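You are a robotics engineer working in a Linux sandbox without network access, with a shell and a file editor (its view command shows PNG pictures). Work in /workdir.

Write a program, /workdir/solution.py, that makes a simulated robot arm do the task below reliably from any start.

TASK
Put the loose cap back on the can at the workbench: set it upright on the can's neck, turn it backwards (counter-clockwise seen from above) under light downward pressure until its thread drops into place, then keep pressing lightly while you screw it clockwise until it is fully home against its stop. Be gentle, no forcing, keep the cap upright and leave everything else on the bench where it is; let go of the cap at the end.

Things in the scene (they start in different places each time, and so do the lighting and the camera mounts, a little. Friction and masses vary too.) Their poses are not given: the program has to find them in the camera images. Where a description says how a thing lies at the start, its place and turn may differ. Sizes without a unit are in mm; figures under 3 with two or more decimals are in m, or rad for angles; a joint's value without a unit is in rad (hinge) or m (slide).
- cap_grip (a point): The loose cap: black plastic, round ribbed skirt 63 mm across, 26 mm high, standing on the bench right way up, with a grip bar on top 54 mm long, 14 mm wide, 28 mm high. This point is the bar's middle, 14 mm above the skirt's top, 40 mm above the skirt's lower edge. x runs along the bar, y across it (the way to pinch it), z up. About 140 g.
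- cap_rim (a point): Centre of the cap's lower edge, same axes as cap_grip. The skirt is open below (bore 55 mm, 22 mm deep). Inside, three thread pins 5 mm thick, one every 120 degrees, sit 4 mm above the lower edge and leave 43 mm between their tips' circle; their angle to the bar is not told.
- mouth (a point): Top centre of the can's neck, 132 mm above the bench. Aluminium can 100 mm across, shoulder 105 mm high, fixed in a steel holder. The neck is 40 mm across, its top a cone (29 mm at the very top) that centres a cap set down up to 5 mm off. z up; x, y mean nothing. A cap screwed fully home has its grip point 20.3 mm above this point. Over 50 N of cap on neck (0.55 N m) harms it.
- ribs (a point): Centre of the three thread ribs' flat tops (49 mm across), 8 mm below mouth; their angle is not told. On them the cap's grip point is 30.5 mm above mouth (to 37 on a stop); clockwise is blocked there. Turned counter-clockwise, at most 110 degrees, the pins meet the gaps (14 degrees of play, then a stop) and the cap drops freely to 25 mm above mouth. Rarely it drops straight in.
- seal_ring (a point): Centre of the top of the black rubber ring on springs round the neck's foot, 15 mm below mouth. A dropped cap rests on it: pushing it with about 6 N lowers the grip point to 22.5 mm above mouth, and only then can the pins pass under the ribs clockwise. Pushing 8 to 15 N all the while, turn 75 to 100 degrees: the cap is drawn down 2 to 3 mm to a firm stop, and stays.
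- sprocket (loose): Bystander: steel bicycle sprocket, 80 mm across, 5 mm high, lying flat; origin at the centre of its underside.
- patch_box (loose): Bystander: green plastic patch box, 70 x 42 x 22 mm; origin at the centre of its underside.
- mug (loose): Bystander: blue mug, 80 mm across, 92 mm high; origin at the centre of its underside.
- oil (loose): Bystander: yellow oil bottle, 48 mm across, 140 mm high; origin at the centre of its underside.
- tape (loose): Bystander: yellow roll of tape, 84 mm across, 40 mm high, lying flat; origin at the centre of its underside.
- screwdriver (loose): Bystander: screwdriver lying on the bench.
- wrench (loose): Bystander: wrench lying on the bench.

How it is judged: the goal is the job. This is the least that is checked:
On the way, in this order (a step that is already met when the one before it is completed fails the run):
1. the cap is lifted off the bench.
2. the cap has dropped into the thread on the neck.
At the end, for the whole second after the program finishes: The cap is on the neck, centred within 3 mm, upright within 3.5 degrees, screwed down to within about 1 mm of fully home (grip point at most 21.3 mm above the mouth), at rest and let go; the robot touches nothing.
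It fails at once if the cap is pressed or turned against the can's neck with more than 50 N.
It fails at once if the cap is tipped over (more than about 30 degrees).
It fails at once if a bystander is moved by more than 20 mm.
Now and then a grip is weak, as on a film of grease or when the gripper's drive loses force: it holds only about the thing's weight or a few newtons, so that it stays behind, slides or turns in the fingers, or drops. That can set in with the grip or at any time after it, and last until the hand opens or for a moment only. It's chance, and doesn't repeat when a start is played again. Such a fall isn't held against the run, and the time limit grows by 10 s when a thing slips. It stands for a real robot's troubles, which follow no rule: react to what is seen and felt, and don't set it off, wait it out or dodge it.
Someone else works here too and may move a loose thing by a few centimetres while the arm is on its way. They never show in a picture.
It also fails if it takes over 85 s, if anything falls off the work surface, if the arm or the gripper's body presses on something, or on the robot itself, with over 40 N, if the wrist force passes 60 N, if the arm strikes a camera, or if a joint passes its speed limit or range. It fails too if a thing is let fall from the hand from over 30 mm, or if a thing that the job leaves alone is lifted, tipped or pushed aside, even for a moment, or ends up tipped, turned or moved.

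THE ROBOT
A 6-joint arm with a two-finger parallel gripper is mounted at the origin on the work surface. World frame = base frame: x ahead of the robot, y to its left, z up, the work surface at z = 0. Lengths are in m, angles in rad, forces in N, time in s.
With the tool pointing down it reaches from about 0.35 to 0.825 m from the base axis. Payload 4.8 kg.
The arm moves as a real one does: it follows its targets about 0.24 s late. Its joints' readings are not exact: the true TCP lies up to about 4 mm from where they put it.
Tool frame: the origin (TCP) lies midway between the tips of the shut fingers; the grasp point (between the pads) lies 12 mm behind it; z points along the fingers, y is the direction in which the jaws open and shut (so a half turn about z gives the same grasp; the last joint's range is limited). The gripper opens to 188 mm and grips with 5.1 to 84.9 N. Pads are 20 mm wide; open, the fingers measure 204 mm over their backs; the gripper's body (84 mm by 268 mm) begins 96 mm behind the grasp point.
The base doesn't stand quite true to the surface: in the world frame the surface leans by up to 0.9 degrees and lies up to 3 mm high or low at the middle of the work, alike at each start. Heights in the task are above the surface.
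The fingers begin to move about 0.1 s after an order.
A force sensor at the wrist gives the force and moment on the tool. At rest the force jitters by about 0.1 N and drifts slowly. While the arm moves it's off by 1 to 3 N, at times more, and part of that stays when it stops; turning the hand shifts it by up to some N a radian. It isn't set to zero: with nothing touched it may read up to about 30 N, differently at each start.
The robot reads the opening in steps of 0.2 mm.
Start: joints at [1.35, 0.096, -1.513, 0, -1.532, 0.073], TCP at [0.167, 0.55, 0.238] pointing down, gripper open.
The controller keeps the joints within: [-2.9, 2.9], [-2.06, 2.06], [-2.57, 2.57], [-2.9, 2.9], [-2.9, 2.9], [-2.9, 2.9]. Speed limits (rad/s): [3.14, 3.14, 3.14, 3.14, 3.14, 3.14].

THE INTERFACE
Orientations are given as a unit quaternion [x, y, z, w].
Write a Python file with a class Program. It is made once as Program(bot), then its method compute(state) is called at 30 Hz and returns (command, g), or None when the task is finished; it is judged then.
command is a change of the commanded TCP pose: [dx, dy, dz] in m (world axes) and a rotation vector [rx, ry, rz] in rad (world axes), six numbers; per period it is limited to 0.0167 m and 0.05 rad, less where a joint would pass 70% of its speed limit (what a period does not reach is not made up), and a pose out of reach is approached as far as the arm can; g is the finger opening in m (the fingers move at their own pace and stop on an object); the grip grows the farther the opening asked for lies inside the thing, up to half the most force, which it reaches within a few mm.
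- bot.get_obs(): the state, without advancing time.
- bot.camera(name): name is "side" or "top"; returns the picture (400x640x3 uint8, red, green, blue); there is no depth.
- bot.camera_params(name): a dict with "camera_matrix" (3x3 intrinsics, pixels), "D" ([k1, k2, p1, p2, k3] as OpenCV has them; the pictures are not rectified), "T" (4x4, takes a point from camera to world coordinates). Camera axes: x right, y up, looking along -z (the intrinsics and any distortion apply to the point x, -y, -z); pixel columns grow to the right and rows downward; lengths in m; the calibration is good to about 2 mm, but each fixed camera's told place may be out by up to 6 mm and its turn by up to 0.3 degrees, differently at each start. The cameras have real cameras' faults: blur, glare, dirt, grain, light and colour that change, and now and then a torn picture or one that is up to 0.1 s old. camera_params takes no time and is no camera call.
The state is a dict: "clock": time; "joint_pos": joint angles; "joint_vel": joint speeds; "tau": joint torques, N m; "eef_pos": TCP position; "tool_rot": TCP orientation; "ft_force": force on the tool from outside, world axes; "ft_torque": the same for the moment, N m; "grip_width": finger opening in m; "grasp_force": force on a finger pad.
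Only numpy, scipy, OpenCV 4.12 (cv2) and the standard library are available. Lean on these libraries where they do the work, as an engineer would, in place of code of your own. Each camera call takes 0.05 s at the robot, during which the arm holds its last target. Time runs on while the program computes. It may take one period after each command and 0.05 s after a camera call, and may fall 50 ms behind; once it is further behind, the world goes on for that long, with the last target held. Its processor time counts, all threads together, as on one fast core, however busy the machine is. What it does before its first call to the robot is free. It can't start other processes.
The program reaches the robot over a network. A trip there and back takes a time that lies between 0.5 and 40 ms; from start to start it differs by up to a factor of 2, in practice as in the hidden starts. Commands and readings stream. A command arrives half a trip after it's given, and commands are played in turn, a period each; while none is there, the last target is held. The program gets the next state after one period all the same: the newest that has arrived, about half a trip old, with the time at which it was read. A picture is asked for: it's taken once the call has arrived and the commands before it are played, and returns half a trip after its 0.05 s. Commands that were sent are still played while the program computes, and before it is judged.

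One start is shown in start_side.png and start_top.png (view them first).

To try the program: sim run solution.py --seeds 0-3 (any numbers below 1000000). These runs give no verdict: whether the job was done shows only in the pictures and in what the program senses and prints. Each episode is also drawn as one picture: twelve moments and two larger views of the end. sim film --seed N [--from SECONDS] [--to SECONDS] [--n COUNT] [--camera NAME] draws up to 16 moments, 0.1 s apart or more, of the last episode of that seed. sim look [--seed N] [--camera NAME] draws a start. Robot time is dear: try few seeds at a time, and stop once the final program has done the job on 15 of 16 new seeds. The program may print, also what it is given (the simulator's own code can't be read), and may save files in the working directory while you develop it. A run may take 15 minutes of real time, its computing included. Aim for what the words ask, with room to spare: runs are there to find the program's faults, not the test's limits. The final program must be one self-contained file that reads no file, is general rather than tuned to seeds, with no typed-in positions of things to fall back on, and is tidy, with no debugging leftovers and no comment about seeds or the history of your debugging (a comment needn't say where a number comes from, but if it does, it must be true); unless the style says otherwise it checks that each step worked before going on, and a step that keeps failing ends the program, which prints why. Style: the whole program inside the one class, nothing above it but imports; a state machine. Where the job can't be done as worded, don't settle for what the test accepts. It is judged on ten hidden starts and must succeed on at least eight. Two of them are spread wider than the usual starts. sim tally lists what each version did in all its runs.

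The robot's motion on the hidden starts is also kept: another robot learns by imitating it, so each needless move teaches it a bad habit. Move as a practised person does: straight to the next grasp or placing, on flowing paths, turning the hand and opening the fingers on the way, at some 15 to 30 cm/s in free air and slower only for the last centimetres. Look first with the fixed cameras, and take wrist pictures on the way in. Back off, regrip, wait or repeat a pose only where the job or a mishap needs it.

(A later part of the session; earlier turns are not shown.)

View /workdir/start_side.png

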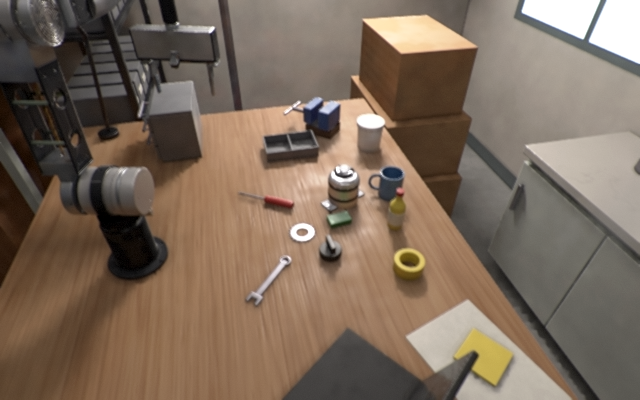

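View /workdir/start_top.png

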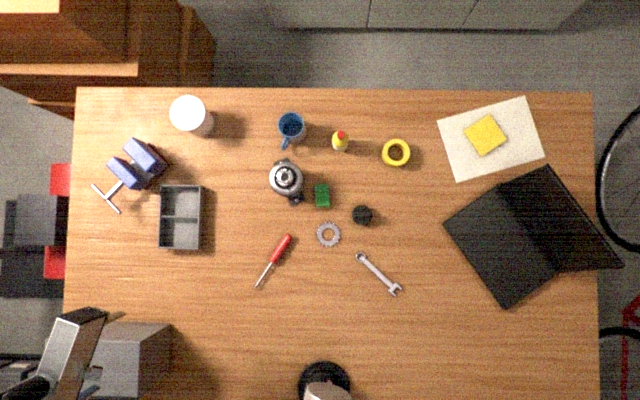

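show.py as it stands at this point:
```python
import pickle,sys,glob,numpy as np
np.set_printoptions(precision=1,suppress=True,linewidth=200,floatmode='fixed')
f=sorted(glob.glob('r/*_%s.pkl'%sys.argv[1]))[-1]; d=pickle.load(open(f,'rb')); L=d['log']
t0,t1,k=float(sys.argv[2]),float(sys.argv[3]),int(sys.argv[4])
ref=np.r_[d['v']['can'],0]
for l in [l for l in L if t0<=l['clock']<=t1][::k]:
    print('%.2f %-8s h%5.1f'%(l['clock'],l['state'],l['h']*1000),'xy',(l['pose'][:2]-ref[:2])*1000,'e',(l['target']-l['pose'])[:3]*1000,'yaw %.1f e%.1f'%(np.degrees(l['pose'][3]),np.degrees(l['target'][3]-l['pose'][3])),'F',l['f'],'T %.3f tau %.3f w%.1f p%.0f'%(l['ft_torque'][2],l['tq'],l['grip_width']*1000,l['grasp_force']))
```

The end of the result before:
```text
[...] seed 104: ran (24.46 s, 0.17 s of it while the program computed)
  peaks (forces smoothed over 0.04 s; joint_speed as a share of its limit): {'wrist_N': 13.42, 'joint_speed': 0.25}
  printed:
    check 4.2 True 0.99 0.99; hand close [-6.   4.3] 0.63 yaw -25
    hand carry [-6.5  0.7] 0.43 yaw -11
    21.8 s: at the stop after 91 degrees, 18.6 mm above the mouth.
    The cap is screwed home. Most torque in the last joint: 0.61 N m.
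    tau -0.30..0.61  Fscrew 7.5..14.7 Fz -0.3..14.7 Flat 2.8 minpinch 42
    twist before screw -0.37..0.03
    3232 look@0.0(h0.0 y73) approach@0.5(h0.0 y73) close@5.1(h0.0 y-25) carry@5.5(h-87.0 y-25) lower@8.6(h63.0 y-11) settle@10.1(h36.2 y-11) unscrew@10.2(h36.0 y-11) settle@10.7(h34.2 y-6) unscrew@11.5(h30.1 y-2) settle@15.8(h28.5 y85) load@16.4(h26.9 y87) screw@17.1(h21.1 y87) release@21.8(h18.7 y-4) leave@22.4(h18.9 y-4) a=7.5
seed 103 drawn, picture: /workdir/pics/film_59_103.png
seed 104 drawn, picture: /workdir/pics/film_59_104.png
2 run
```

```bash
cd /workdir && python3 show.py 3883 11.2 28.6 3
```

```bash
cd /workdir && python3 show.py 3232 9.9 17.2 4
```

```text
11.22 lower    h 38.3 xy [-11.2  12.5] e [-0.0 -0.1 -2.8] yaw -46.1 e-0.1 F [-0.5 -0.0 -0.3] T 0.092 tau 0.141 w13.7 p42
11.32 lower    h 37.7 xy [-11.3  12.5] e [ 0.0 -0.1 -3.3] yaw -46.1 e-0.1 F [-0.6  0.5  1.9] T 0.099 tau 0.143 w13.7 p42
11.42 settle   h 37.3 xy [-11.3  12.5] e [ 0.0 -0.1 -2.0] yaw -46.1 e-0.1 F [-0.6  1.3  5.1] T 0.096 tau 0.150 w13.7 p42
11.52 settle   h 37.0 xy [-11.3  12.6] e [ 0.0 -0.1 -1.7] yaw -46.1 e-0.1 F [-0.5  1.0  7.6] T 0.093 tau 0.170 w13.7 p42
11.62 unscrew  h 37.0 xy [-11.3  12.6] e [-0.0 -0.2 -1.6] yaw -46.1 e0.1 F [-0.7  1.1  7.7] T 0.103 tau 0.170 w13.7 p42
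11.72 unscrew  h 36.9 xy [-11.3  12.6] e [-0.4 -0.6 -1.6] yaw -46.1 e2.2 F [-0.4  1.0  7.7] T 0.096 tau 0.043 w13.7 p42
11.82 unscrew  h 36.9 xy [-11.5  12.6] e [-0.8 -1.2 -1.6] yaw -45.7 e5.2 F [-0.6  0.8  8.2] T 0.082 tau -0.154 w13.7 p42
11.92 unscrew  h 36.8 xy [-12.0  12.5] e [-0.9 -1.9 -1.5] yaw -44.8 e7.8 F [-0.6  1.1  9.0] T -0.058 tau -0.304 w13.7 p42
12.02 unscrew  h 36.5 xy [-12.3  11.9] e [-1.0 -2.0 -1.0] yaw -42.4 e8.8 F [-0.4  0.8 10.2] T 0.020 tau -0.238 w13.7 p42
12.12 settle   h 33.6 xy [-12.4  10.9] e [0.5 0.9 1.1] yaw -39.8 e-2.9 F [ 0.0  0.1 -1.0] T -0.321 tau -0.664 w13.9 p42
12.22 ease     h 33.4 xy [-12.7  10.5] e [0.1 0.2 3.5] yaw -38.6 e-4.1 F [-0.2  0.2  0.4] T -0.518 tau -0.823 w13.9 p43
12.32 ease     h 33.4 xy [-12.6  10.5] e [ 0.1  0.1 10.7] yaw -39.5 e-3.2 F [ 0.3 -0.2 -0.8] T -0.132 tau -0.034 w13.7 p42
12.42 ease     h 33.4 xy [-12.4  10.7] e [-0.1  0.0 12.1] yaw -40.9 e-1.8 F [ 2.1  1.0 -1.1] T 0.081 tau 0.113 w13.7 p42
12.52 ease     h 35.6 xy [-12.5  10.6] e [-0.0  0.1 10.0] yaw -41.7 e-1.0 F [ 4.4  0.3 -2.0] T 0.111 tau 0.143 w13.7 p42
12.62 ease     h 39.2 xy [-15.4  10.8] e [ 2.9 -0.1  6.3] yaw -42.2 e-0.5 F [-0.0 -0.1 -0.2] T 0.103 tau 0.143 w13.7 p42
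12.72 ease     h 41.5 xy [-17.0  11.0] e [ 4.5 -0.3  4.0] yaw -42.4 e-0.3 F [-1.6  0.5 -0.3] T 0.105 tau 0.150 w13.7 p42
12.82 ease     h 43.3 xy [-14.8  10.7] e [3.3 1.0 2.2] yaw -42.6 e-5.9 F [-0.1 -0.1 -0.7] T 0.119 tau 0.145 w13.7 p42
12.92 ease     h 44.3 xy [-13.7  10.6] e [3.3 2.0 1.2] yaw -43.6 e-10.6 F [-0.7 -0.0 -0.6] T 0.106 tau 0.161 w13.7 p42
13.02 ease     h 45.2 xy [-12.9  10.5] e [3.8 2.9 0.3] yaw -46.4 e-13.5 F [-0.0  0.2 -0.8] T 0.111 tau 0.141 w13.7 p42
13.12 ease     h 46.5 xy [-11.8  10.4] e [ 4.0  3.7 -1.0] yaw -50.8 e-14.8 F [-0.1 -0.3 -0.4] T 0.107 tau 0.151 w13.7 p42
13.22 ease     h 48.0 xy [-10.4  10.7] e [ 3.2  3.6 -2.5] yaw -55.9 e-11.9 F [-0.5  0.3 -0.3] T 0.094 tau 0.151 w13.7 p42
13.32 ease     h 48.5 xy [-9.1 11.3] e [ 1.8  3.1 -3.0] yaw -61.0 e-6.8 F [0.4 0.4 0.1] T 0.086 tau 0.140 w13.7 p42
13.42 ease     h 48.6 xy [-8.2 11.7] e [ 0.9  2.6 -3.0] yaw -64.4 e-3.4 F [-0.5  0.6 -0.5] T 0.076 tau 0.147 w13.7 p42
13.52 ease     h 48.6 xy [-7.7 11.9] e [ 0.5  2.4 -3.0] yaw -66.2 e-1.6 F [-0.5  0.0 -0.2] T 0.072 tau 0.154 w13.7 p42
13.62 ease     h 47.7 xy [-7.4 12.6] e [ 0.2  1.7 -2.2] yaw -67.1 e-0.7 F [-0.6  0.1 -0.6] T 0.081 tau 0.147 w13.7 p42
13.72 lower    h 46.7 xy [-7.3 13.4] e [ 0.0  0.9 -2.3] yaw -67.5 e-0.4 F [ 0.5 -0.0 -0.2] T 0.080 tau 0.138 w13.7 p42
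13.82 lower    h 45.9 xy [-7.3 14.0] e [ 0.1  0.3 -2.6] yaw -67.6 e-0.2 F [ 0.4  0.3 -0.3] T 0.084 tau 0.144 w13.7 p42
13.92 lower    h 45.3 xy [-7.3 14.4] e [ 0.1 -0.1 -3.0] yaw -67.7 e-0.1 F [ 0.3  0.0 -0.1] T 0.080 tau 0.156 w13.7 p42
14.02 lower    h 44.8 xy [-7.4 14.6] e [ 0.2 -0.3 -3.7] yaw -67.7 e-0.1 F [ 0.1  0.3 -0.3] T 0.082 tau 0.149 w13.7 p42
14.12 lower    h 44.4 xy [-6.7 14.7] e [-0.5 -0.4 -4.4] yaw -67.7 e-0.1 F [ 0.1  0.2 -0.3] T 0.076 tau 0.148 w13.7 p42
14.22 lower    h 44.0 xy [-5.7 14.3] e [-1.5  0.0 -5.1] yaw -67.7 e-0.1 F [ 0.4  0.2 -0.0] T 0.082 tau 0.145 w13.7 p42
14.32 lower    h 42.2 xy [-6.1 14.3] e [-1.1 -0.0 -4.4] yaw -67.7 e-0.1 F [0.2 0.6 0.1] T 0.074 tau 0.153 w13.7 p42
14.42 lower    h 40.5 xy [-6.5 14.3] e [-0.7 -0.1 -3.7] yaw -67.7 e-0.1 F [0.2 0.3 0.1] T 0.085 tau 0.140 w13.7 p42
14.52 lower    h 38.9 xy [-6.8 14.4] e [-0.4 -0.1 -3.3] yaw -67.7 e-0.1 F [ 0.3  0.4 -0.1] T 0.085 tau 0.155 w13.7 p42
14.62 lower    h 37.7 xy [-7.0 14.4] e [-0.2 -0.1 -3.2] yaw -67.7 e-0.1 F [0.6 0.2 0.9] T 0.085 tau 0.141 w13.7 p42
14.72 settle   h 37.5 xy [-6.9 14.2] e [-0.2  0.1 -2.1] yaw -67.7 e-0.1 F [0.6 1.2 4.4] T 0.084 tau 0.154 w13.7 p42
14.82 settle   h 37.2 xy [-7.0 14.2] e [-0.2  0.1 -1.8] yaw -67.7 e-0.2 F [0.1 1.3 7.1] T 0.071 tau 0.148 w13.7 p42
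14.92 unscrew  h 37.1 xy [-7.0 14.2] e [-0.2  0.0 -1.7] yaw -67.7 e0.1 F [0.2 1.1 7.8] T 0.071 tau 0.161 w13.7 p42
15.02 unscrew  h 37.1 xy [-7.0 14.2] e [-0.4 -0.1 -1.7] yaw -67.7 e0.9 F [0.3 1.1 7.9] T 0.076 tau 0.049 w13.7 p42
15.12 unscrew  h 37.0 xy [-7.1 14.3] e [-0.5 -0.2 -1.7] yaw -67.5 e1.6 F [0.3 1.5 8.1] T 0.071 tau -0.161 w13.7 p42
15.22 unscrew  h 36.9 xy [-7.2 14.3] e [-0.6 -0.3 -1.6] yaw -67.2 e2.1 F [-0.4  1.3  9.3] T 0.055 tau -0.168 w13.7 p42
15.32 unscrew  h 36.8 xy [-7.5 14.3] e [-0.6 -0.3 -1.1] yaw -66.5 e2.3 F [-1.5  1.7 10.7] T 0.001 tau -0.236 w13.7 p42
15.42 unscrew  h 36.7 xy [-7.7 14.2] e [-0.8 -0.2 -0.6] yaw -65.7 e2.4 F [-1.9  1.7 11.7] T -0.006 tau -0.222 w13.7 p42
15.52 unscrew  h 36.6 xy [-7.8 14.1] e [-1.0 -0.1  0.1] yaw -64.9 e2.4 F [-2.0  1.6 12.4] T -0.010 tau -0.227 w13.7 p42
15.62 unscrew  h 36.5 xy [-7.9 14.0] e [-1.1 -0.0  0.6] yaw -64.0 e2.4 F [-2.4  1.6 12.6] T -0.014 tau -0.254 w13.7 p42
15.72 unscrew  h 36.4 xy [-8.0 13.9] e [-1.4  0.1  1.2] yaw -63.2 e2.4 F [-1.5  1.4 12.9] T 0.010 tau -0.235 w13.7 p42
15.82 unscrew  h 36.4 xy [-8.1 13.8] e [-1.4  0.0  1.8] yaw -62.3 e2.4 F [-1.7  1.1 12.9] T -0.016 tau -0.246 w13.7 p42
15.92 unscrew  h 36.4 xy [-8.5 13.7] e [-1.4  0.1  2.2] yaw -61.4 e2.4 F [-1.9  0.9 12.2] T 0.002 tau -0.230 w13.7 p42
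16.02 unscrew  h 36.5 xy [-8.9 13.6] e [-1.1  0.0  2.1] yaw -60.6 e2.4 F [-1.5  0.4 10.7] T 0.005 tau -0.231 w13.7 p42
16.12 unscrew  h 36.6 xy [-9.3 13.6] e [-1.0 -0.0  2.0] yaw -59.7 e2.4 F [-2.0  1.0 10.0] T 0.010 tau -0.222 w13.7 p42
16.22 unscrew  h 36.7 xy [-9.5 13.5] e [-1.1 -0.0  2.0] yaw -58.9 e2.4 F [-2.0  0.6  9.5] T 0.009 tau -0.221 w13.7 p42
16.32 unscrew  h 36.7 xy [-9.7 13.4] e [-1.1 -0.1  1.9] yaw -58.0 e2.4 F [-0.7  0.2  9.2] T 0.028 tau -0.204 w13.7 p42
16.42 unscrew  h 36.7 xy [-10.0  13.4] e [-1.0 -0.2  1.9] yaw -57.1 e2.4 F [-1.1 -0.2  9.6] T 0.026 tau -0.210 w13.7 p42
16.52 unscrew  h 36.7 xy [-10.2  13.4] e [-1.0 -0.4  2.0] yaw -56.2 e2.4 F [-1.6 -0.1  9.4] T 0.022 tau -0.221 w13.7 p42
16.62 unscrew  h 36.8 xy [-10.4  13.4] e [-1.0 -0.5  1.9] yaw -55.4 e2.4 F [-1.7 -0.2  9.4] T 0.020 tau -0.219 w13.7 p42
16.72 unscrew  h 36.8 xy [-10.6  13.4] e [-1.0 -0.6  1.9] yaw -54.5 e2.3 F [-1.3 -0.2  9.1] T 0.016 tau -0.226 w13.7 p42
16.82 unscrew  h 36.8 xy [-10.8  13.4] e [-1.0 -0.8  1.9] yaw -53.6 e2.3 F [-1.1 -0.5  8.7] T 0.017 tau -0.227 w13.7 p42
16.92 unscrew  h 36.9 xy [-11.0  13.4] e [-1.0 -1.0  1.9] yaw -52.7 e2.3 F [-1.7 -0.4  8.9] T 0.027 tau -0.226 w13.7 p42
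17.02 unscrew  h 36.9 xy [-11.2  13.5] e [-1.1 -1.1  1.9] yaw -51.8 e2.3 F [-1.8 -0.3  9.3] T 0.028 tau -0.219 w13.7 p42
17.12 unscrew  h 36.9 xy [-11.4  13.5] e [-1.1 -1.3  1.9] yaw -51.0 e2.3 F [-1.7 -0.1  8.9] T 0.033 tau -0.216 w13.7 p42
17.22 unscrew  h 36.9 xy [-11.6  13.5] e [-1.0 -1.5  1.9] yaw -50.1 e2.2 F [-1.4 -0.6  9.4] T 0.026 tau -0.228 w13.7 p42
17.32 unscrew  h 37.0 xy [-11.8  13.4] e [-1.0 -1.6  1.8] yaw -49.2 e2.3 F [-1.0  0.4  9.0] T 0.020 tau -0.241 w13.7 p42
17.42 unscrew  h 37.0 xy [-11.9  13.3] e [-1.0 -1.6  1.8] yaw -48.4 e2.2 F [-0.5  0.7  8.5] T 0.030 tau -0.217 w13.7 p42
17.52 unscrew  h 37.0 xy [-12.0  13.1] e [-1.0 -1.6  1.8] yaw -47.5 e2.2 F [-0.0  0.7  8.4] T 0.036 tau -0.221 w13.7 p42
17.62 unscrew  h 37.0 xy [-12.2  12.9] e [-1.1 -1.5  1.8] yaw -46.6 e2.2 F [0.1 0.4 8.2] T 0.038 tau -0.220 w13.7 p42
17.72 unscrew  h 36.9 xy [-12.2  12.8] e [-1.2 -1.5  1.9] yaw -45.8 e2.2 F [0.4 0.4 7.7] T 0.039 tau -0.221 w13.7 p42
17.82 unscrew  h 36.9 xy [-12.2  12.6] e [-1.3 -1.5  1.9] yaw -44.9 e2.2 F [0.5 0.3 7.9] T 0.037 tau -0.237 w13.7 p42
17.92 unscrew  h 36.8 xy [-12.3  12.4] e [-1.4 -1.4  2.0] yaw -44.1 e2.2 F [0.3 0.8 7.3] T 0.040 tau -0.214 w13.7 p42
18.02 unscrew  h 36.7 xy [-12.2  12.2] e [-1.6 -1.4  2.1] yaw -43.2 e2.2 F [0.5 0.2 7.3] T 0.048 tau -0.220 w13.7 p42
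18.12 unscrew  h 36.6 xy [-12.2  12.0] e [-1.8 -1.4  2.2] yaw -42.3 e2.2 F [0.4 0.3 6.9] T 0.059 tau -0.201 w13.7 p42
18.22 unscrew  h 35.6 xy [-11.9  11.5] e [-2.0 -0.9  2.8] yaw -41.4 e0.9 F [ 0.4 -1.4  2.1] T 0.097 tau -0.161 w13.7 p42
18.32 settle   h 35.3 xy [-12.0  11.0] e [-1.9 -0.4  1.9] yaw -40.7 e0.2 F [ 0.8 -0.8 -0.5] T 0.110 tau -0.144 w13.7 p42
18.42 settle   h 36.2 xy [-12.2  10.9] e [-1.6 -0.3 -0.2] yaw -40.4 e-0.1 F [ 1.7 -0.3 -0.5] T 0.110 tau -0.132 w13.7 p42
18.52 settle   h 36.5 xy [-12.5  10.8] e [-1.3 -0.2 -1.2] yaw -40.3 e-0.1 F [ 2.3 -0.2 -0.0] T 0.122 tau -0.146 w13.7 p42
18.62 settle   h 36.4 xy [-12.7  10.7] e [-0.8 -0.1 -1.8] yaw -40.1 e-0.4 F [ 3.3 -0.2  0.3] T 0.127 tau -0.052 w13.7 p42
18.72 settle   h 36.1 xy [-12.8  10.6] e [-0.4  0.0 -2.2] yaw -40.0 e-0.5 F [ 4.1 -0.1  0.8] T 0.128 tau 0.146 w13.7 p42
18.82 settle   h 35.9 xy [-12.9  10.6] e [ 0.1  0.0 -2.5] yaw -40.1 e-0.4 F [ 5.2 -0.1  1.0] T 0.137 tau 0.162 w13.7 p42
18.92 settle   h 35.6 xy [-12.9  10.5] e [ 0.4  0.1 -2.9] yaw -40.2 e-0.3 F [4.9 0.1 1.0] T 0.128 tau 0.145 w13.7 p42
19.02 settle   h 35.4 xy [-12.8  10.5] e [ 0.7  0.1 -3.3] yaw -40.3 e-0.2 F [4.7 0.3 0.9] T 0.131 tau 0.153 w13.7 p42
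19.12 settle   h 35.2 xy [-12.7  10.5] e [ 0.8  0.2 -3.8] yaw -40.3 e-0.2 F [3.9 0.2 0.9] T 0.121 tau 0.144 w13.7 p42
19.22 settle   h 34.4 xy [-12.6  10.5] e [ 0.8  0.1 -3.5] yaw -40.9 e0.4 F [3.2 0.5 1.6] T -0.020 tau 0.030 w13.7 p42
19.32 settle   h 33.2 xy [-12.6  10.5] e [ 0.9  0.2 -2.6] yaw -40.8 e0.3 F [2.2 0.8 3.0] T -0.050 tau -0.328 w13.7 p42
19.42 settle   h 32.0 xy [-12.5  10.5] e [ 0.8  0.2 -1.8] yaw -40.7 e0.2 F [1.4 1.1 3.3] T -0.084 tau -0.375 w13.7 p42
19.52 centre   h 31.7 xy [-12.5  10.5] e [ 1.0  0.0 -1.4] yaw -40.6 e0.1 F [0.0 1.3 6.4] T -0.126 tau -0.411 w13.7 p42
19.62 centre   h 31.6 xy [-12.6  10.6] e [ 1.7 -0.6 -1.0] yaw -40.6 e0.1 F [-0.1  1.5  8.7] T -0.128 tau -0.420 w13.7 p42
19.72 centre   h 31.6 xy [-12.6  10.6] e [ 2.4 -1.2 -0.5] yaw -40.5 e0.1 F [-0.2  1.8 10.4] T -0.140 tau -0.429 w13.7 p42
19.82 centre   h 31.4 xy [-12.7  10.6] e [ 3.2 -1.9  0.6] yaw -40.5 e0.0 F [-0.1  1.9 13.5] T -0.154 tau -0.460 w13.7 p42
19.92 centre   h 31.4 xy [-12.7  10.7] e [0.0 0.0 1.9] yaw -40.5 e-0.0 F [-0.5  1.7 15.3] T -0.177 tau -0.478 w13.7 p42
20.02 let_go   h 31.5 xy [-12.7  10.6] e [-0.0  0.0  0.4] yaw -40.5 e-2.9 F [-0.2  1.8 13.5] T -0.188 tau -0.289 w13.7 p42
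20.12 let_go   h 31.5 xy [-12.5  10.7] e [-0.2  0.0  1.5] yaw -41.1 e-2.2 F [ 0.0  1.6 13.2] T 0.058 tau 0.100 w13.7 p42
20.22 let_go   h 31.5 xy [-12.2  10.8] e [-0.5 -0.1  2.7] yaw -42.0 e-1.4 F [-0.2  1.1 13.2] T 0.113 tau 0.149 w13.7 p42
20.32 let_go   h 31.5 xy [-12.1  10.8] e [-0.6 -0.1  3.9] yaw -42.1 e-1.2 F [-0.3  0.8 12.9] T 0.124 tau 0.165 w13.7 p42
20.42 let_go   h 31.6 xy [-12.0  10.8] e [-0.7 -0.1  5.0] yaw -42.4 e-0.9 F [ 0.2  0.6 10.9] T 0.134 tau 0.177 w13.7 p42
20.52 let_go   h 31.6 xy [-11.9  10.8] e [-0.7 -0.1  5.7] yaw -42.5 e-0.8 F [1.0 0.2 8.6] T 0.151 tau 0.194 w13.7 p42
20.62 let_go   h 31.7 xy [-12.1  10.7] e [-0.5 -0.1  5.9] yaw -42.6 e-0.7 F [ 2.3 -0.3  6.6] T 0.164 tau 0.186 w13.7 p42
20.72 let_go   h 31.7 xy [-12.2  10.7] e [-0.1 -0.1  6.0] yaw -42.7 e-0.6 F [ 3.8 -0.6  4.1] T 0.168 tau 0.188 w13.7 p42
20.82 let_go   h 31.9 xy [-12.4  10.7] e [ 0.2 -0.1  5.8] yaw -42.9 e-0.4 F [ 6.3 -0.9 -0.9] T 0.142 tau 0.155 w13.7 p42
20.92 let_go   h 31.9 xy [-16.7  11.2] e [ 4.5 -0.5  5.8] yaw -43.1 e-0.3 F [0.1 0.2 2.0] T 0.108 tau 0.153 w20.5 p0
21.02 let_go   h 33.0 xy [-18.0  10.9] e [ 5.8 -0.3  4.8] yaw -43.2 e-0.2 F [0.2 0.2 1.2] T 0.095 tau 0.140 w39.2 p0
21.12 feel     h 35.0 xy [-15.4  10.0] e [3.2 0.6 1.7] yaw -43.3 e-0.1 F [0.4 0.3 1.9] T 0.094 tau 0.152 w43.5 p0
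21.22 feel     h 36.0 xy [-13.4   9.8] e [ 1.2  0.8 -0.3] yaw -43.3 e-0.1 F [0.6 0.3 1.6] T 0.113 tau 0.148 w43.9 p0
21.32 feel     h 36.1 xy [-12.8   9.8] e [ 0.6  0.9 -1.4] yaw -43.3 e-0.0 F [0.7 0.4 1.6] T 0.107 tau 0.140 w43.9 p0
21.42 feel     h 36.2 xy [-12.2   9.7] e [ 0.1  0.9 -2.4] yaw -43.3 e-0.0 F [ 0.5 -0.0  1.5] T 0.110 tau 0.143 w44.1 p0
21.52 feel     h 36.2 xy [-11.6   9.6] e [-0.5  1.0 -3.4] yaw -43.3 e-0.0 F [0.6 0.2 1.4] T 0.090 tau 0.137 w44.1 p0
21.62 feel     h 36.2 xy [-11.0   9.5] e [-1.2  1.1 -4.5] yaw -43.3 e-0.0 F [0.4 0.3 1.5] T 0.108 tau 0.146 w44.1 p0
21.72 feel     h 36.2 xy [-10.3   9.4] e [-1.8  1.2 -5.4] yaw -43.3 e-0.0 F [0.5 0.0 1.6] T 0.106 tau 0.142 w44.1 p0
21.82 feel     h 34.8 xy [-10.7   9.8] e [-1.4  0.8 -5.1] yaw -43.3 e-0.0 F [0.5 0.2 1.4] T 0.095 tau 0.147 w44.1 p0
21.92 feel     h 33.5 xy [-11.2  10.2] e [-1.0  0.5 -4.8] yaw -43.3 e-0.1 F [0.3 0.5 1.3] T 0.095 tau 0.140 w44.1 p0
22.02 feel     h 32.4 xy [-11.5  10.4] e [-0.7  0.2 -4.7] yaw -43.2 e-0.1 F [0.5 0.4 1.6] T 0.105 tau 0.154 w44.1 p0
22.12 feel     h 31.4 xy [-11.6  10.5] e [-0.5  0.1 -4.7] yaw -43.2 e-0.1 F [0.2 0.4 1.9] T 0.095 tau 0.152 w44.1 p0
22.22 feel     h 29.6 xy [-11.9  10.6] e [-0.3  0.0 -3.9] yaw -43.2 e-0.1 F [0.0 0.3 1.7] T 0.114 tau 0.147 w44.1 p0
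22.32 feel     h 28.0 xy [-12.0  10.6] e [-0.1  0.0 -3.3] yaw -43.2 e-0.1 F [-0.3  0.3  1.9] T 0.094 tau 0.146 w44.1 p0
22.42 feel     h 27.0 xy [-12.1  10.5] e [-0.1  0.1 -3.3] yaw -43.2 e-0.1 F [-0.2  0.1  3.4] T 0.089 tau 0.150 w44.1 p1
22.52 regrip   h 26.8 xy [-12.1  10.5] e [-0.0  0.1  0.2] yaw -43.2 e-0.1 F [-0.0  0.4  7.2] T 0.095 tau 0.151 w44.1 p3
22.62 regrip   h 26.7 xy [-12.7  10.5] e [0.6 0.1 0.2] yaw -43.2 e-0.1 F [ 0.1 -0.2  7.5] T 0.095 tau 0.151 w37.3 p3
22.72 regrip   h 26.6 xy [-13.6  10.7] e [ 1.4 -0.1  0.3] yaw -43.2 e-0.1 F [-0.0  0.8  7.1] T 0.104 tau 0.151 w15.8 p3
22.82 settle   h 28.3 xy [-13.2  11.3] e [ 1.0 -0.6 -0.4] yaw -43.2 e-0.1 F [0.3 0.1 6.4] T 0.101 tau 0.112 w13.7 p45
22.92 settle   h 28.2 xy [-13.2  11.3] e [ 1.0 -0.7 -1.1] yaw -43.2 e-0.1 F [0.4 0.9 6.8] T 0.103 tau 0.100 w13.7 p45
23.02 unscrew  h 28.2 xy [-13.2  11.3] e [ 0.9 -0.7 -1.3] yaw -43.2 e0.4 F [0.3 0.7 6.8] T 0.105 tau 0.100 w13.7 p45
23.12 unscrew  h 28.2 xy [-13.2  11.3] e [ 0.8 -0.9 -1.3] yaw -43.2 e1.2 F [0.4 0.9 6.9] T 0.091 tau -0.148 w13.7 p45
23.22 unscrew  h 28.3 xy [-13.2  11.3] e [ 0.6 -1.1 -1.3] yaw -43.2 e2.1 F [0.4 0.9 6.7] T 0.095 tau -0.145 w13.7 p45
23.32 unscrew  h 28.2 xy [-13.3  11.2] e [ 1.3 -0.4 -1.3] yaw -42.7 e-1.5 F [0.0 0.5 7.2] T -0.075 tau -0.357 w13.7 p45
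23.42 ease     h 28.2 xy [-13.4  11.2] e [0.1 0.0 3.4] yaw -42.2 e-2.0 F [-0.8  0.5  9.2] T -0.120 tau -0.282 w13.7 p45
23.52 ease     h 28.2 xy [-13.4  11.3] e [ 0.0 -0.0 10.6] yaw -42.7 e-1.5 F [-0.2  0.9  8.9] T 0.118 tau 0.157 w13.7 p45
23.62 ease     h 28.2 xy [-13.3  11.3] e [-0.0 -0.1 12.0] yaw -43.0 e-1.2 F [0.6 1.2 8.5] T 0.176 tau 0.222 w13.7 p45
23.72 ease     h 28.5 xy [-13.2  11.4] e [-0.2 -0.2 11.7] yaw -43.5 e-0.7 F [1.6 0.0 2.8] T 0.129 tau 0.171 w13.7 p45
23.82 ease     h 31.1 xy [-13.8  11.5] e [ 0.4 -0.3  9.1] yaw -43.8 e-0.4 F [ 2.5  0.6 -0.8] T 0.119 tau 0.145 w13.7 p45
23.92 ease     h 34.6 xy [-14.2  11.5] e [ 0.8 -0.3  5.6] yaw -43.9 e-0.3 F [ 1.3  0.1 -0.2] T 0.092 tau 0.153 w13.7 p45
24.02 ease     h 36.6 xy [-15.0  11.5] e [2.0 0.1 3.6] yaw -44.0 e-2.1 F [-0.0  0.2 -0.3] T 0.099 tau 0.142 w13.7 p45
24.12 ease     h 38.2 xy [-14.4  11.4] e [2.6 1.3 2.1] yaw -44.2 e-7.6 F [0.7 0.4 0.0] T 0.113 tau 0.158 w13.7 p45
24.22 ease     h 39.1 xy [-13.7  11.5] e [3.2 2.1 1.2] yaw -46.0 e-11.5 F [ 0.4  0.4 -0.1] T 0.096 tau 0.156 w13.7 p45
24.32 ease     h 40.2 xy [-12.8  12.2] e [3.6 2.1 0.0] yaw -49.6 e-13.7 F [-0.1  0.5 -0.6] T 0.088 tau 0.155 w13.7 p45
24.42 ease     h 41.6 xy [-11.6  13.0] e [ 3.8  1.9 -1.4] yaw -54.2 e-14.8 F [ 0.4  0.1 -0.4] T 0.098 tau 0.147 w13.7 p45
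24.52 ease     h 43.0 xy [-10.2  13.9] e [ 3.0  1.3 -2.8] yaw -59.4 e-11.7 F [ 0.1  0.1 -0.0] T 0.091 tau 0.157 w13.7 p45
24.62 ease     h 43.1 xy [-9.0 14.6] e [ 1.8  0.5 -2.8] yaw -64.6 e-6.5 F [ 0.6  0.2 -0.6] T 0.077 tau 0.147 w13.7 p45
24.72 ease     h 43.1 xy [-8.2 15.1] e [ 1.0  0.1 -2.9] yaw -68.1 e-3.0 F [0.7 0.7 0.2] T 0.068 tau 0.140 w13.7 p45
24.82 ease     h 43.0 xy [-7.7 15.3] e [ 0.6 -0.2 -2.8] yaw -69.8 e-1.3 F [-0.2  0.6  0.2] T 0.070 tau 0.151 w13.7 p45
24.92 lower    h 42.2 xy [-7.5 15.4] e [ 0.3 -0.3 -2.3] yaw -70.6 e-0.6 F [-0.1 -0.0 -0.1] T 0.080 tau 0.140 w13.7 p45
25.02 lower    h 41.2 xy [-7.4 15.6] e [ 0.3 -0.4 -2.5] yaw -70.9 e-0.2 F [ 0.0 -0.2 -0.2] T 0.091 tau 0.149 w13.7 p45
25.12 lower    h 40.4 xy [-7.6 15.4] e [ 0.4 -0.3 -2.8] yaw -71.0 e-0.1 F [ 0.1 -0.3 -0.3] T 0.068 tau 0.136 w13.7 p45
25.22 lower    h 39.8 xy [-7.7 15.3] e [ 0.5 -0.2 -3.3] yaw -71.1 e-0.1 F [ 0.0 -0.2 -0.1] T 0.062 tau 0.146 w13.7 p45
25.32 lower    h 39.3 xy [-7.2 15.1] e [ 0.1 -0.1 -3.9] yaw -71.1 e-0.1 F [ 0.0 -0.3  0.1] T 0.072 tau 0.135 w13.7 p45
25.42 lower    h 38.9 xy [-6.2 15.0] e [-0.9  0.1 -4.6] yaw -71.1 e-0.1 F [ 0.3 -0.4  0.1] T 0.061 tau 0.143 w13.7 p45
25.52 lower    h 38.3 xy [-5.5 14.9] e [-1.7  0.2 -5.1] yaw -71.1 e-0.1 F [ 0.4 -0.3  0.4] T 0.069 tau 0.145 w13.7 p45
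25.62 lower    h 36.4 xy [-6.0 15.0] e [-1.1  0.1 -4.3] yaw -71.1 e-0.1 F [ 0.4  0.1 -0.1] T 0.061 tau 0.101 w13.7 p45
25.72 lower    h 34.7 xy [-6.5 15.0] e [-0.6  0.0 -3.7] yaw -71.1 e-0.1 F [ 0.3 -0.5 -0.6] T 0.069 tau 0.089 w13.7 p45
25.82 lower    h 33.7 xy [-6.6 15.0] e [-0.5  0.1 -3.8] yaw -71.1 e-0.1 F [0.2 0.0 2.1] T 0.086 tau 0.071 w13.7 p45
25.92 lower    h 31.9 xy [-7.3 14.6] e [ 0.1  0.4 -3.1] yaw -71.1 e-0.1 F [ 0.2 -1.1  0.1] T 0.054 tau 0.048 w13.7 p45
26.02 lower    h 30.7 xy [-7.8 14.6] e [ 0.7  0.4 -3.0] yaw -71.1 e-0.1 F [-0.2 -0.8  0.3] T 0.051 tau 0.003 w13.7 p45
26.12 lower    h 29.8 xy [-7.4 14.5] e [ 0.3  0.5 -3.1] yaw -71.1 e-0.1 F [-0.2 -1.4  0.9] T 0.059 tau -0.033 w13.7 p45
26.22 lower    h 28.7 xy [-7.0 14.3] e [-0.1  0.7 -2.0] yaw -71.1 e-0.1 F [ 0.1 -2.4  1.6] T 0.059 tau -0.084 w13.7 p45
26.32 settle   h 28.4 xy [-7.0 14.2] e [-0.1  0.6 -2.9] yaw -71.1 e-0.1 F [ 0.3 -2.4  4.4] T 0.064 tau -0.129 w13.7 p45
26.42 settle   h 28.1 xy [-7.0 14.2] e [-0.1  0.4 -3.4] yaw -71.1 e-0.1 F [-0.1 -2.3  6.4] T 0.059 tau -0.174 w13.7 p45
26.52 unscrew  h 27.9 xy [-7.0 14.2] e [-0.3  0.3 -2.7] yaw -71.0 e0.7 F [-0.0 -1.9  9.2] T 0.042 tau -0.180 w13.7 p45
26.62 unscrew  h 27.8 xy [-7.0 14.2] e [-0.5  0.2 -2.1] yaw -70.9 e1.4 F [ 0.2 -1.4 10.7] T -0.019 tau -0.257 w13.7 p45
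26.72 unscrew  h 27.7 xy [-7.0 14.2] e [-0.7  0.2 -1.6] yaw -70.5 e1.9 F [-0.0 -0.9 11.0] T -0.067 tau -0.290 w13.7 p45
26.82 unscrew  h 27.7 xy [-7.1 14.1] e [-0.9  0.3 -1.2] yaw -69.8 e2.1 F [ 0.1 -1.3 11.4] T -0.059 tau -0.293 w13.7 p45
26.92 unscrew  h 27.7 xy [-7.2 14.0] e [-0.9  0.2 -0.9] yaw -69.1 e2.2 F [ 0.2 -1.2 11.2] T -0.066 tau -0.297 w13.7 p45
27.02 unscrew  h 27.6 xy [-7.4 13.9] e [-1.0  0.3 -0.6] yaw -68.2 e2.2 F [ 0.0 -1.1 11.2] T -0.039 tau -0.272 w13.7 p45
27.12 unscrew  h 27.4 xy [-7.4 13.7] e [-1.2  0.3 -0.3] yaw -67.3 e2.2 F [ 0.5 -1.4 10.5] T 0.017 tau -0.213 w13.7 p45
27.22 settle   h 26.8 xy [-7.2 13.4] e [-1.3  0.6 -0.0] yaw -66.5 e0.7 F [ 0.5 -2.1  8.0] T 0.054 tau -0.175 w13.7 p45
27.32 screw    h 26.6 xy [-7.0 13.2] e [-1.3  0.7 -1.0] yaw -65.8 e-0.5 F [ 0.6 -2.3  7.9] T 0.095 tau -0.144 w13.7 p45
27.42 screw    h 26.4 xy [-6.9 13.1] e [-1.2  0.7 -1.6] yaw -65.3 e-1.6 F [ 0.5 -2.2  7.8] T 0.091 tau -0.088 w13.7 p45
27.52 screw    h 26.2 xy [-6.7 13.0] e [-1.2  0.8 -1.9] yaw -65.3 e-2.3 F [ 0.4 -1.8  8.0] T 0.177 tau 0.262 w13.7 p45
27.62 screw    h 26.0 xy [-6.6 12.9] e [-1.2  1.0 -2.2] yaw -65.7 e-2.6 F [-0.0 -1.9  7.7] T 0.212 tau 0.310 w13.7 p45
27.72 screw    h 25.8 xy [-6.3 12.7] e [-1.3  1.2 -2.5] yaw -66.3 e-2.7 F [ 0.4 -2.2  7.6] T 0.241 tau 0.353 w13.7 p45
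27.82 screw    h 25.6 xy [-6.0 12.5] e [-1.4  1.3 -2.7] yaw -66.9 e-2.8 F [ 0.7 -2.4  7.4] T 0.263 tau 0.369 w13.7 p45
27.92 screw    h 25.6 xy [-5.7 12.4] e [-1.5  1.4 -2.9] yaw -67.6 e-2.8 F [ 0.6 -2.5  7.6] T 0.259 tau 0.355 w13.7 p45
28.02 screw    h 25.3 xy [-5.4 12.1] e [-1.7  1.6 -2.8] yaw -68.2 e-2.8 F [ 0.5 -2.2  7.9] T 0.249 tau 0.365 w13.7 p45
28.12 screw    h 24.9 xy [-5.0 11.9] e [-1.8  1.7 -2.7] yaw -68.9 e-2.8 F [ 0.5 -2.4  8.1] T 0.272 tau 0.375 w13.7 p45
28.22 screw    h 24.6 xy [-4.8 11.8] e [-1.9  1.8 -2.4] yaw -69.6 e-2.9 F [ 0.3 -2.3  8.3] T 0.281 tau 0.400 w13.7 p45
28.32 screw    h 24.3 xy [-4.5 11.7] e [-1.9  1.9 -2.2] yaw -70.2 e-2.9 F [ 0.7 -2.7  9.1] T 0.376 tau 0.514 w13.7 p45
28.42 back_off h 24.1 xy [-4.2 11.6] e [-3.0  1.5 -2.0] yaw -70.8 e1.2 F [ 1.7 -2.7  9.3] T 0.420 tau 0.565 w13.7 p45
28.52 back_off h 24.0 xy [-4.2 11.6] e [-3.4  1.4 -1.9] yaw -70.7 e2.1 F [ 1.8 -2.8  8.9] T 0.270 tau -0.000 w13.7 p45
```

```text
9.92 lower    h 36.5 xy [-8.1  3.0] e [-0.0  0.1 -2.9] yaw -10.9 e-0.1 F [ 0.5 -0.4  0.1] T 0.253 tau 0.143 w13.7 p42
10.05 settle   h 36.2 xy [-8.1  2.9] e [ 0.0  0.1 -2.2] yaw -10.9 e-0.1 F [ 0.0 -0.4  4.2] T 0.256 tau 0.148 w13.7 p42
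10.18 settle   h 36.0 xy [-8.2  2.9] e [ 0.0  0.2 -2.0] yaw -10.9 e-0.1 F [0.0 0.0 7.5] T 0.244 tau 0.157 w13.7 p42
10.32 unscrew  h 36.0 xy [-8.2  2.9] e [ 0.0  0.0 -2.0] yaw -10.9 e1.3 F [ 0.1 -0.2  8.2] T 0.252 tau 0.140 w13.7 p42
10.45 unscrew  h 36.0 xy [-8.1  2.9] e [-0.2 -0.5 -2.0] yaw -10.5 e5.3 F [ 0.5 -0.4  8.1] T 0.238 tau -0.162 w13.7 p42
10.58 unscrew  h 35.8 xy [-7.6  2.9] e [-0.7 -1.2 -1.8] yaw -8.5 e7.8 F [ 1.2 -0.6  7.8] T 0.249 tau -0.141 w13.7 p42
10.72 settle   h 33.7 xy [-9.0  2.8] e [ 0.8 -0.9 -0.4] yaw -4.5 e1.9 F [-0.4  1.1  4.7] T 0.258 tau -0.119 w13.7 p42
10.85 settle   h 32.6 xy [-8.4  2.9] e [ 0.2 -0.9 -0.9] yaw -2.8 e0.2 F [ 0.6  0.1 -0.2] T 0.243 tau -0.139 w13.7 p42
10.98 settle   h 32.3 xy [-8.3  3.3] e [ 0.2 -1.3 -1.6] yaw -2.4 e-0.2 F [1.3 1.2 0.6] T 0.268 tau -0.118 w13.7 p42
11.12 settle   h 31.5 xy [-8.7  3.4] e [ 0.5 -1.5 -1.8] yaw -2.3 e-0.3 F [0.5 1.2 0.2] T 0.257 tau -0.112 w13.7 p42
11.25 settle   h 30.7 xy [-8.7  3.4] e [ 0.6 -1.4 -2.2] yaw -2.3 e-0.3 F [0.6 1.2 0.0] T 0.256 tau -0.096 w13.7 p42
11.38 settle   h 30.3 xy [-8.7  3.4] e [ 0.5 -1.4 -2.4] yaw -2.3 e-0.3 F [0.3 0.8 1.7] T 0.262 tau -0.053 w13.7 p42
11.52 unscrew  h 30.1 xy [-8.7  3.4] e [ 0.5 -1.5 -2.3] yaw -2.3 e-0.1 F [-0.2  0.8  5.9] T 0.253 tau 0.010 w13.7 p42
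11.65 unscrew  h 30.0 xy [-8.7  3.4] e [ 0.5 -1.6 -2.1] yaw -2.3 e1.1 F [-0.3  0.8  8.5] T 0.244 tau -0.116 w13.7 p42
11.78 unscrew  h 30.0 xy [-8.6  3.4] e [ 0.5 -1.7 -1.9] yaw -2.1 e2.0 F [-0.4  1.1  9.0] T 0.216 tau -0.163 w13.7 p42
11.92 unscrew  h 30.0 xy [-8.4  3.4] e [ 0.2 -1.9 -1.8] yaw -1.4 e2.5 F [-0.2  1.0  9.2] T 0.192 tau -0.189 w13.7 p42
12.05 unscrew  h 30.0 xy [-8.0  3.4] e [-0.1 -2.0 -1.7] yaw -0.3 e2.6 F [-0.6  0.9  9.5] T 0.188 tau -0.192 w13.7 p42
12.18 unscrew  h 30.0 xy [-7.7  3.5] e [-0.5 -2.2 -1.6] yaw 0.8 e2.6 F [0.1 0.9 9.2] T 0.188 tau -0.192 w13.7 p42
12.32 unscrew  h 30.0 xy [-7.4  3.4] e [-0.8 -2.3 -1.5] yaw 1.9 e2.6 F [0.8 1.0 9.5] T 0.173 tau -0.210 w13.7 p42
12.45 unscrew  h 30.0 xy [-7.3  3.3] e [-0.8 -2.3 -1.3] yaw 3.0 e2.6 F [ 0.9  1.1 10.1] T 0.172 tau -0.200 w13.7 p42
12.58 unscrew  h 30.0 xy [-7.3  3.2] e [-0.8 -2.3 -1.2] yaw 4.2 e2.6 F [ 0.7  1.3 10.0] T 0.169 tau -0.199 w13.7 p42
12.72 unscrew  h 30.0 xy [-7.2  3.1] e [-0.8 -2.3 -1.0] yaw 5.3 e2.6 F [0.8 1.5 9.7] T 0.164 tau -0.194 w13.7 p42
12.85 unscrew  h 30.0 xy [-7.2  3.0] e [-0.9 -2.3 -0.9] yaw 6.5 e2.6 F [ 0.7  1.4 10.0] T 0.170 tau -0.208 w13.7 p42
12.98 unscrew  h 30.0 xy [-7.1  2.8] e [-0.9 -2.3 -0.8] yaw 7.6 e2.6 F [0.8 1.1 9.8] T 0.154 tau -0.203 w13.7 p42
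13.12 unscrew  h 30.0 xy [-7.1  2.7] e [-0.9 -2.4 -0.6] yaw 8.8 e2.6 F [ 0.9  1.1 10.1] T 0.149 tau -0.208 w13.7 p42
13.25 unscrew  h 30.0 xy [-7.0  2.6] e [-0.9 -2.4 -0.5] yaw 9.9 e2.6 F [0.8 1.5 9.9] T 0.165 tau -0.215 w13.7 p42
13.38 unscrew  h 30.0 xy [-7.0  2.5] e [-0.9 -2.4 -0.3] yaw 11.1 e2.6 F [0.7 1.2 9.9] T 0.154 tau -0.204 w13.7 p42
13.52 unscrew  h 30.0 xy [-6.9  2.4] e [-0.8 -2.7 -0.2] yaw 12.2 e5.2 F [0.5 1.0 9.6] T 0.138 tau -0.215 w13.7 p42
13.65 unscrew  h 30.0 xy [-6.9  2.3] e [-0.6 -3.1 -0.1] yaw 14.2 e7.7 F [ 0.8  1.2 10.0] T 0.128 tau -0.216 w13.7 p42
13.78 unscrew  h 30.0 xy [-6.8  2.1] e [-0.4 -3.4  0.2] yaw 17.6 e8.9 F [ 0.6  1.3 10.4] T 0.122 tau -0.214 w13.7 p42
13.92 unscrew  h 29.9 xy [-7.1  1.9] e [ 0.1 -3.8  0.6] yaw 21.8 e9.3 F [ 0.4  1.5 10.3] T 0.142 tau -0.181 w13.7 p42
14.05 unscrew  h 29.9 xy [-7.8  1.7] e [ 1.2 -4.0  0.7] yaw 26.3 e9.5 F [ 0.3  0.8 10.3] T 0.095 tau -0.223 w13.7 p42
14.18 unscrew  h 29.9 xy [-8.5  0.5] e [ 2.2 -3.3  1.0] yaw 30.8 e9.5 F [ 0.2  1.0 10.5] T 0.068 tau -0.222 w13.7 p42
14.32 unscrew  h 29.9 xy [-7.7 -1.3] e [ 1.8 -1.9  1.3] yaw 35.2 e9.7 F [-0.5  0.7 11.1] T 0.044 tau -0.217 w13.7 p42
14.45 unscrew  h 30.0 xy [-6.4 -2.5] e [ 0.9 -1.1  1.6] yaw 39.7 e9.8 F [ 1.3  0.6 11.0] T 0.016 tau -0.241 w13.7 p42
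14.58 unscrew  h 30.0 xy [-5.2 -2.1] e [ 0.2 -1.8  2.1] yaw 44.3 e9.8 F [ 1.2  1.1 11.7] T 0.028 tau -0.220 w13.7 p42
14.72 unscrew  h 29.9 xy [-5.6 -2.3] e [ 1.2 -1.9  2.6] yaw 48.9 e9.7 F [-0.6  0.8 11.2] T -0.057 tau -0.296 w13.7 p42
14.85 unscrew  h 30.1 xy [-5.4 -2.8] e [ 1.5 -1.6  2.3] yaw 53.5 e9.7 F [0.9 1.2 7.8] T -0.012 tau -0.219 w13.7 p42
14.98 unscrew  h 30.2 xy [-5.2 -3.6] e [ 1.8 -1.1  2.1] yaw 58.1 e9.7 F [0.6 0.7 5.9] T -0.019 tau -0.208 w13.7 p42
15.12 unscrew  h 30.1 xy [-4.5 -4.4] e [ 1.6 -0.5  2.2] yaw 62.6 e9.8 F [0.9 0.4 6.0] T -0.036 tau -0.205 w13.7 p42
15.25 unscrew  h 30.2 xy [-3.4 -5.2] e [1.1 0.2 2.1] yaw 67.1 e9.8 F [1.3 1.0 6.2] T -0.060 tau -0.204 w13.7 p42
15.38 unscrew  h 30.2 xy [-2.5 -5.7] e [0.9 0.7 2.0] yaw 71.7 e9.9 F [1.4 1.5 5.7] T -0.079 tau -0.205 w13.7 p42
15.52 unscrew  h 30.1 xy [-1.3 -6.7] e [0.4 1.6 2.1] yaw 76.2 e10.0 F [2.3 0.8 5.6] T -0.124 tau -0.211 w13.7 p42
15.65 unscrew  h 29.6 xy [-1.1 -6.9] e [1.0 1.9 2.2] yaw 80.8 e10.0 F [1.9 1.2 3.0] T -0.086 tau -0.162 w13.7 p42
15.78 settle   h 28.2 xy [-1.0 -6.7] e [0.5 1.8 2.1] yaw 85.7 e1.3 F [1.9 1.3 0.6] T -0.076 tau -0.137 w13.7 p42
15.92 settle   h 27.4 xy [-1.2 -6.4] e [0.8 1.6 1.4] yaw 87.5 e-0.5 F [ 1.9  1.5 -0.1] T -0.072 tau -0.119 w13.7 p42
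16.05 settle   h 27.9 xy [-1.1 -6.4] e [ 0.7  1.7 -0.7] yaw 87.4 e-0.4 F [1.0 1.0 0.3] T -0.094 tau 0.155 w13.7 p42
16.18 settle   h 27.6 xy [-1.0 -6.4] e [ 0.6  1.6 -2.1] yaw 87.2 e-0.2 F [1.0 1.0 0.2] T -0.097 tau 0.158 w13.7 p42
16.32 settle   h 27.1 xy [-0.7 -6.4] e [ 0.3  1.6 -3.2] yaw 87.1 e-0.1 F [0.6 0.4 0.4] T -0.116 tau 0.144 w13.7 p42
16.45 load     h 26.7 xy [ 0.3 -6.5] e [-0.7  1.7 -4.4] yaw 87.0 e0.0 F [0.5 0.3 0.2] T -0.089 tau 0.195 w13.7 p42
16.58 load     h 25.9 xy [ 0.3 -6.4] e [-0.7  1.6 -5.4] yaw 87.0 e0.0 F [ 0.4 -0.0  0.5] T -0.112 tau 0.173 w13.7 p42
16.72 load     h 24.5 xy [ 0.3 -6.3] e [-0.7  1.5 -4.9] yaw 87.0 e0.0 F [ 1.2 -0.4  3.7] T -0.114 tau 0.138 w13.7 p42
16.85 load     h 22.9 xy [ 0.2 -6.3] e [-0.5  1.4 -3.4] yaw 87.0 e0.0 F [ 1.8 -1.6  5.7] T -0.108 tau 0.145 w13.7 p42
16.98 load     h 21.4 xy [ 0.3 -6.3] e [-0.4  1.2 -1.9] yaw 87.0 e0.0 F [ 1.8 -2.2  7.2] T -0.113 tau 0.074 w13.7 p42
17.12 screw    h 21.1 xy [ 0.3 -6.3] e [-0.4  1.1 -1.6] yaw 87.0 e-0.2 F [ 1.5 -2.2  7.5] T -0.109 tau 0.026 w13.7 p42
```

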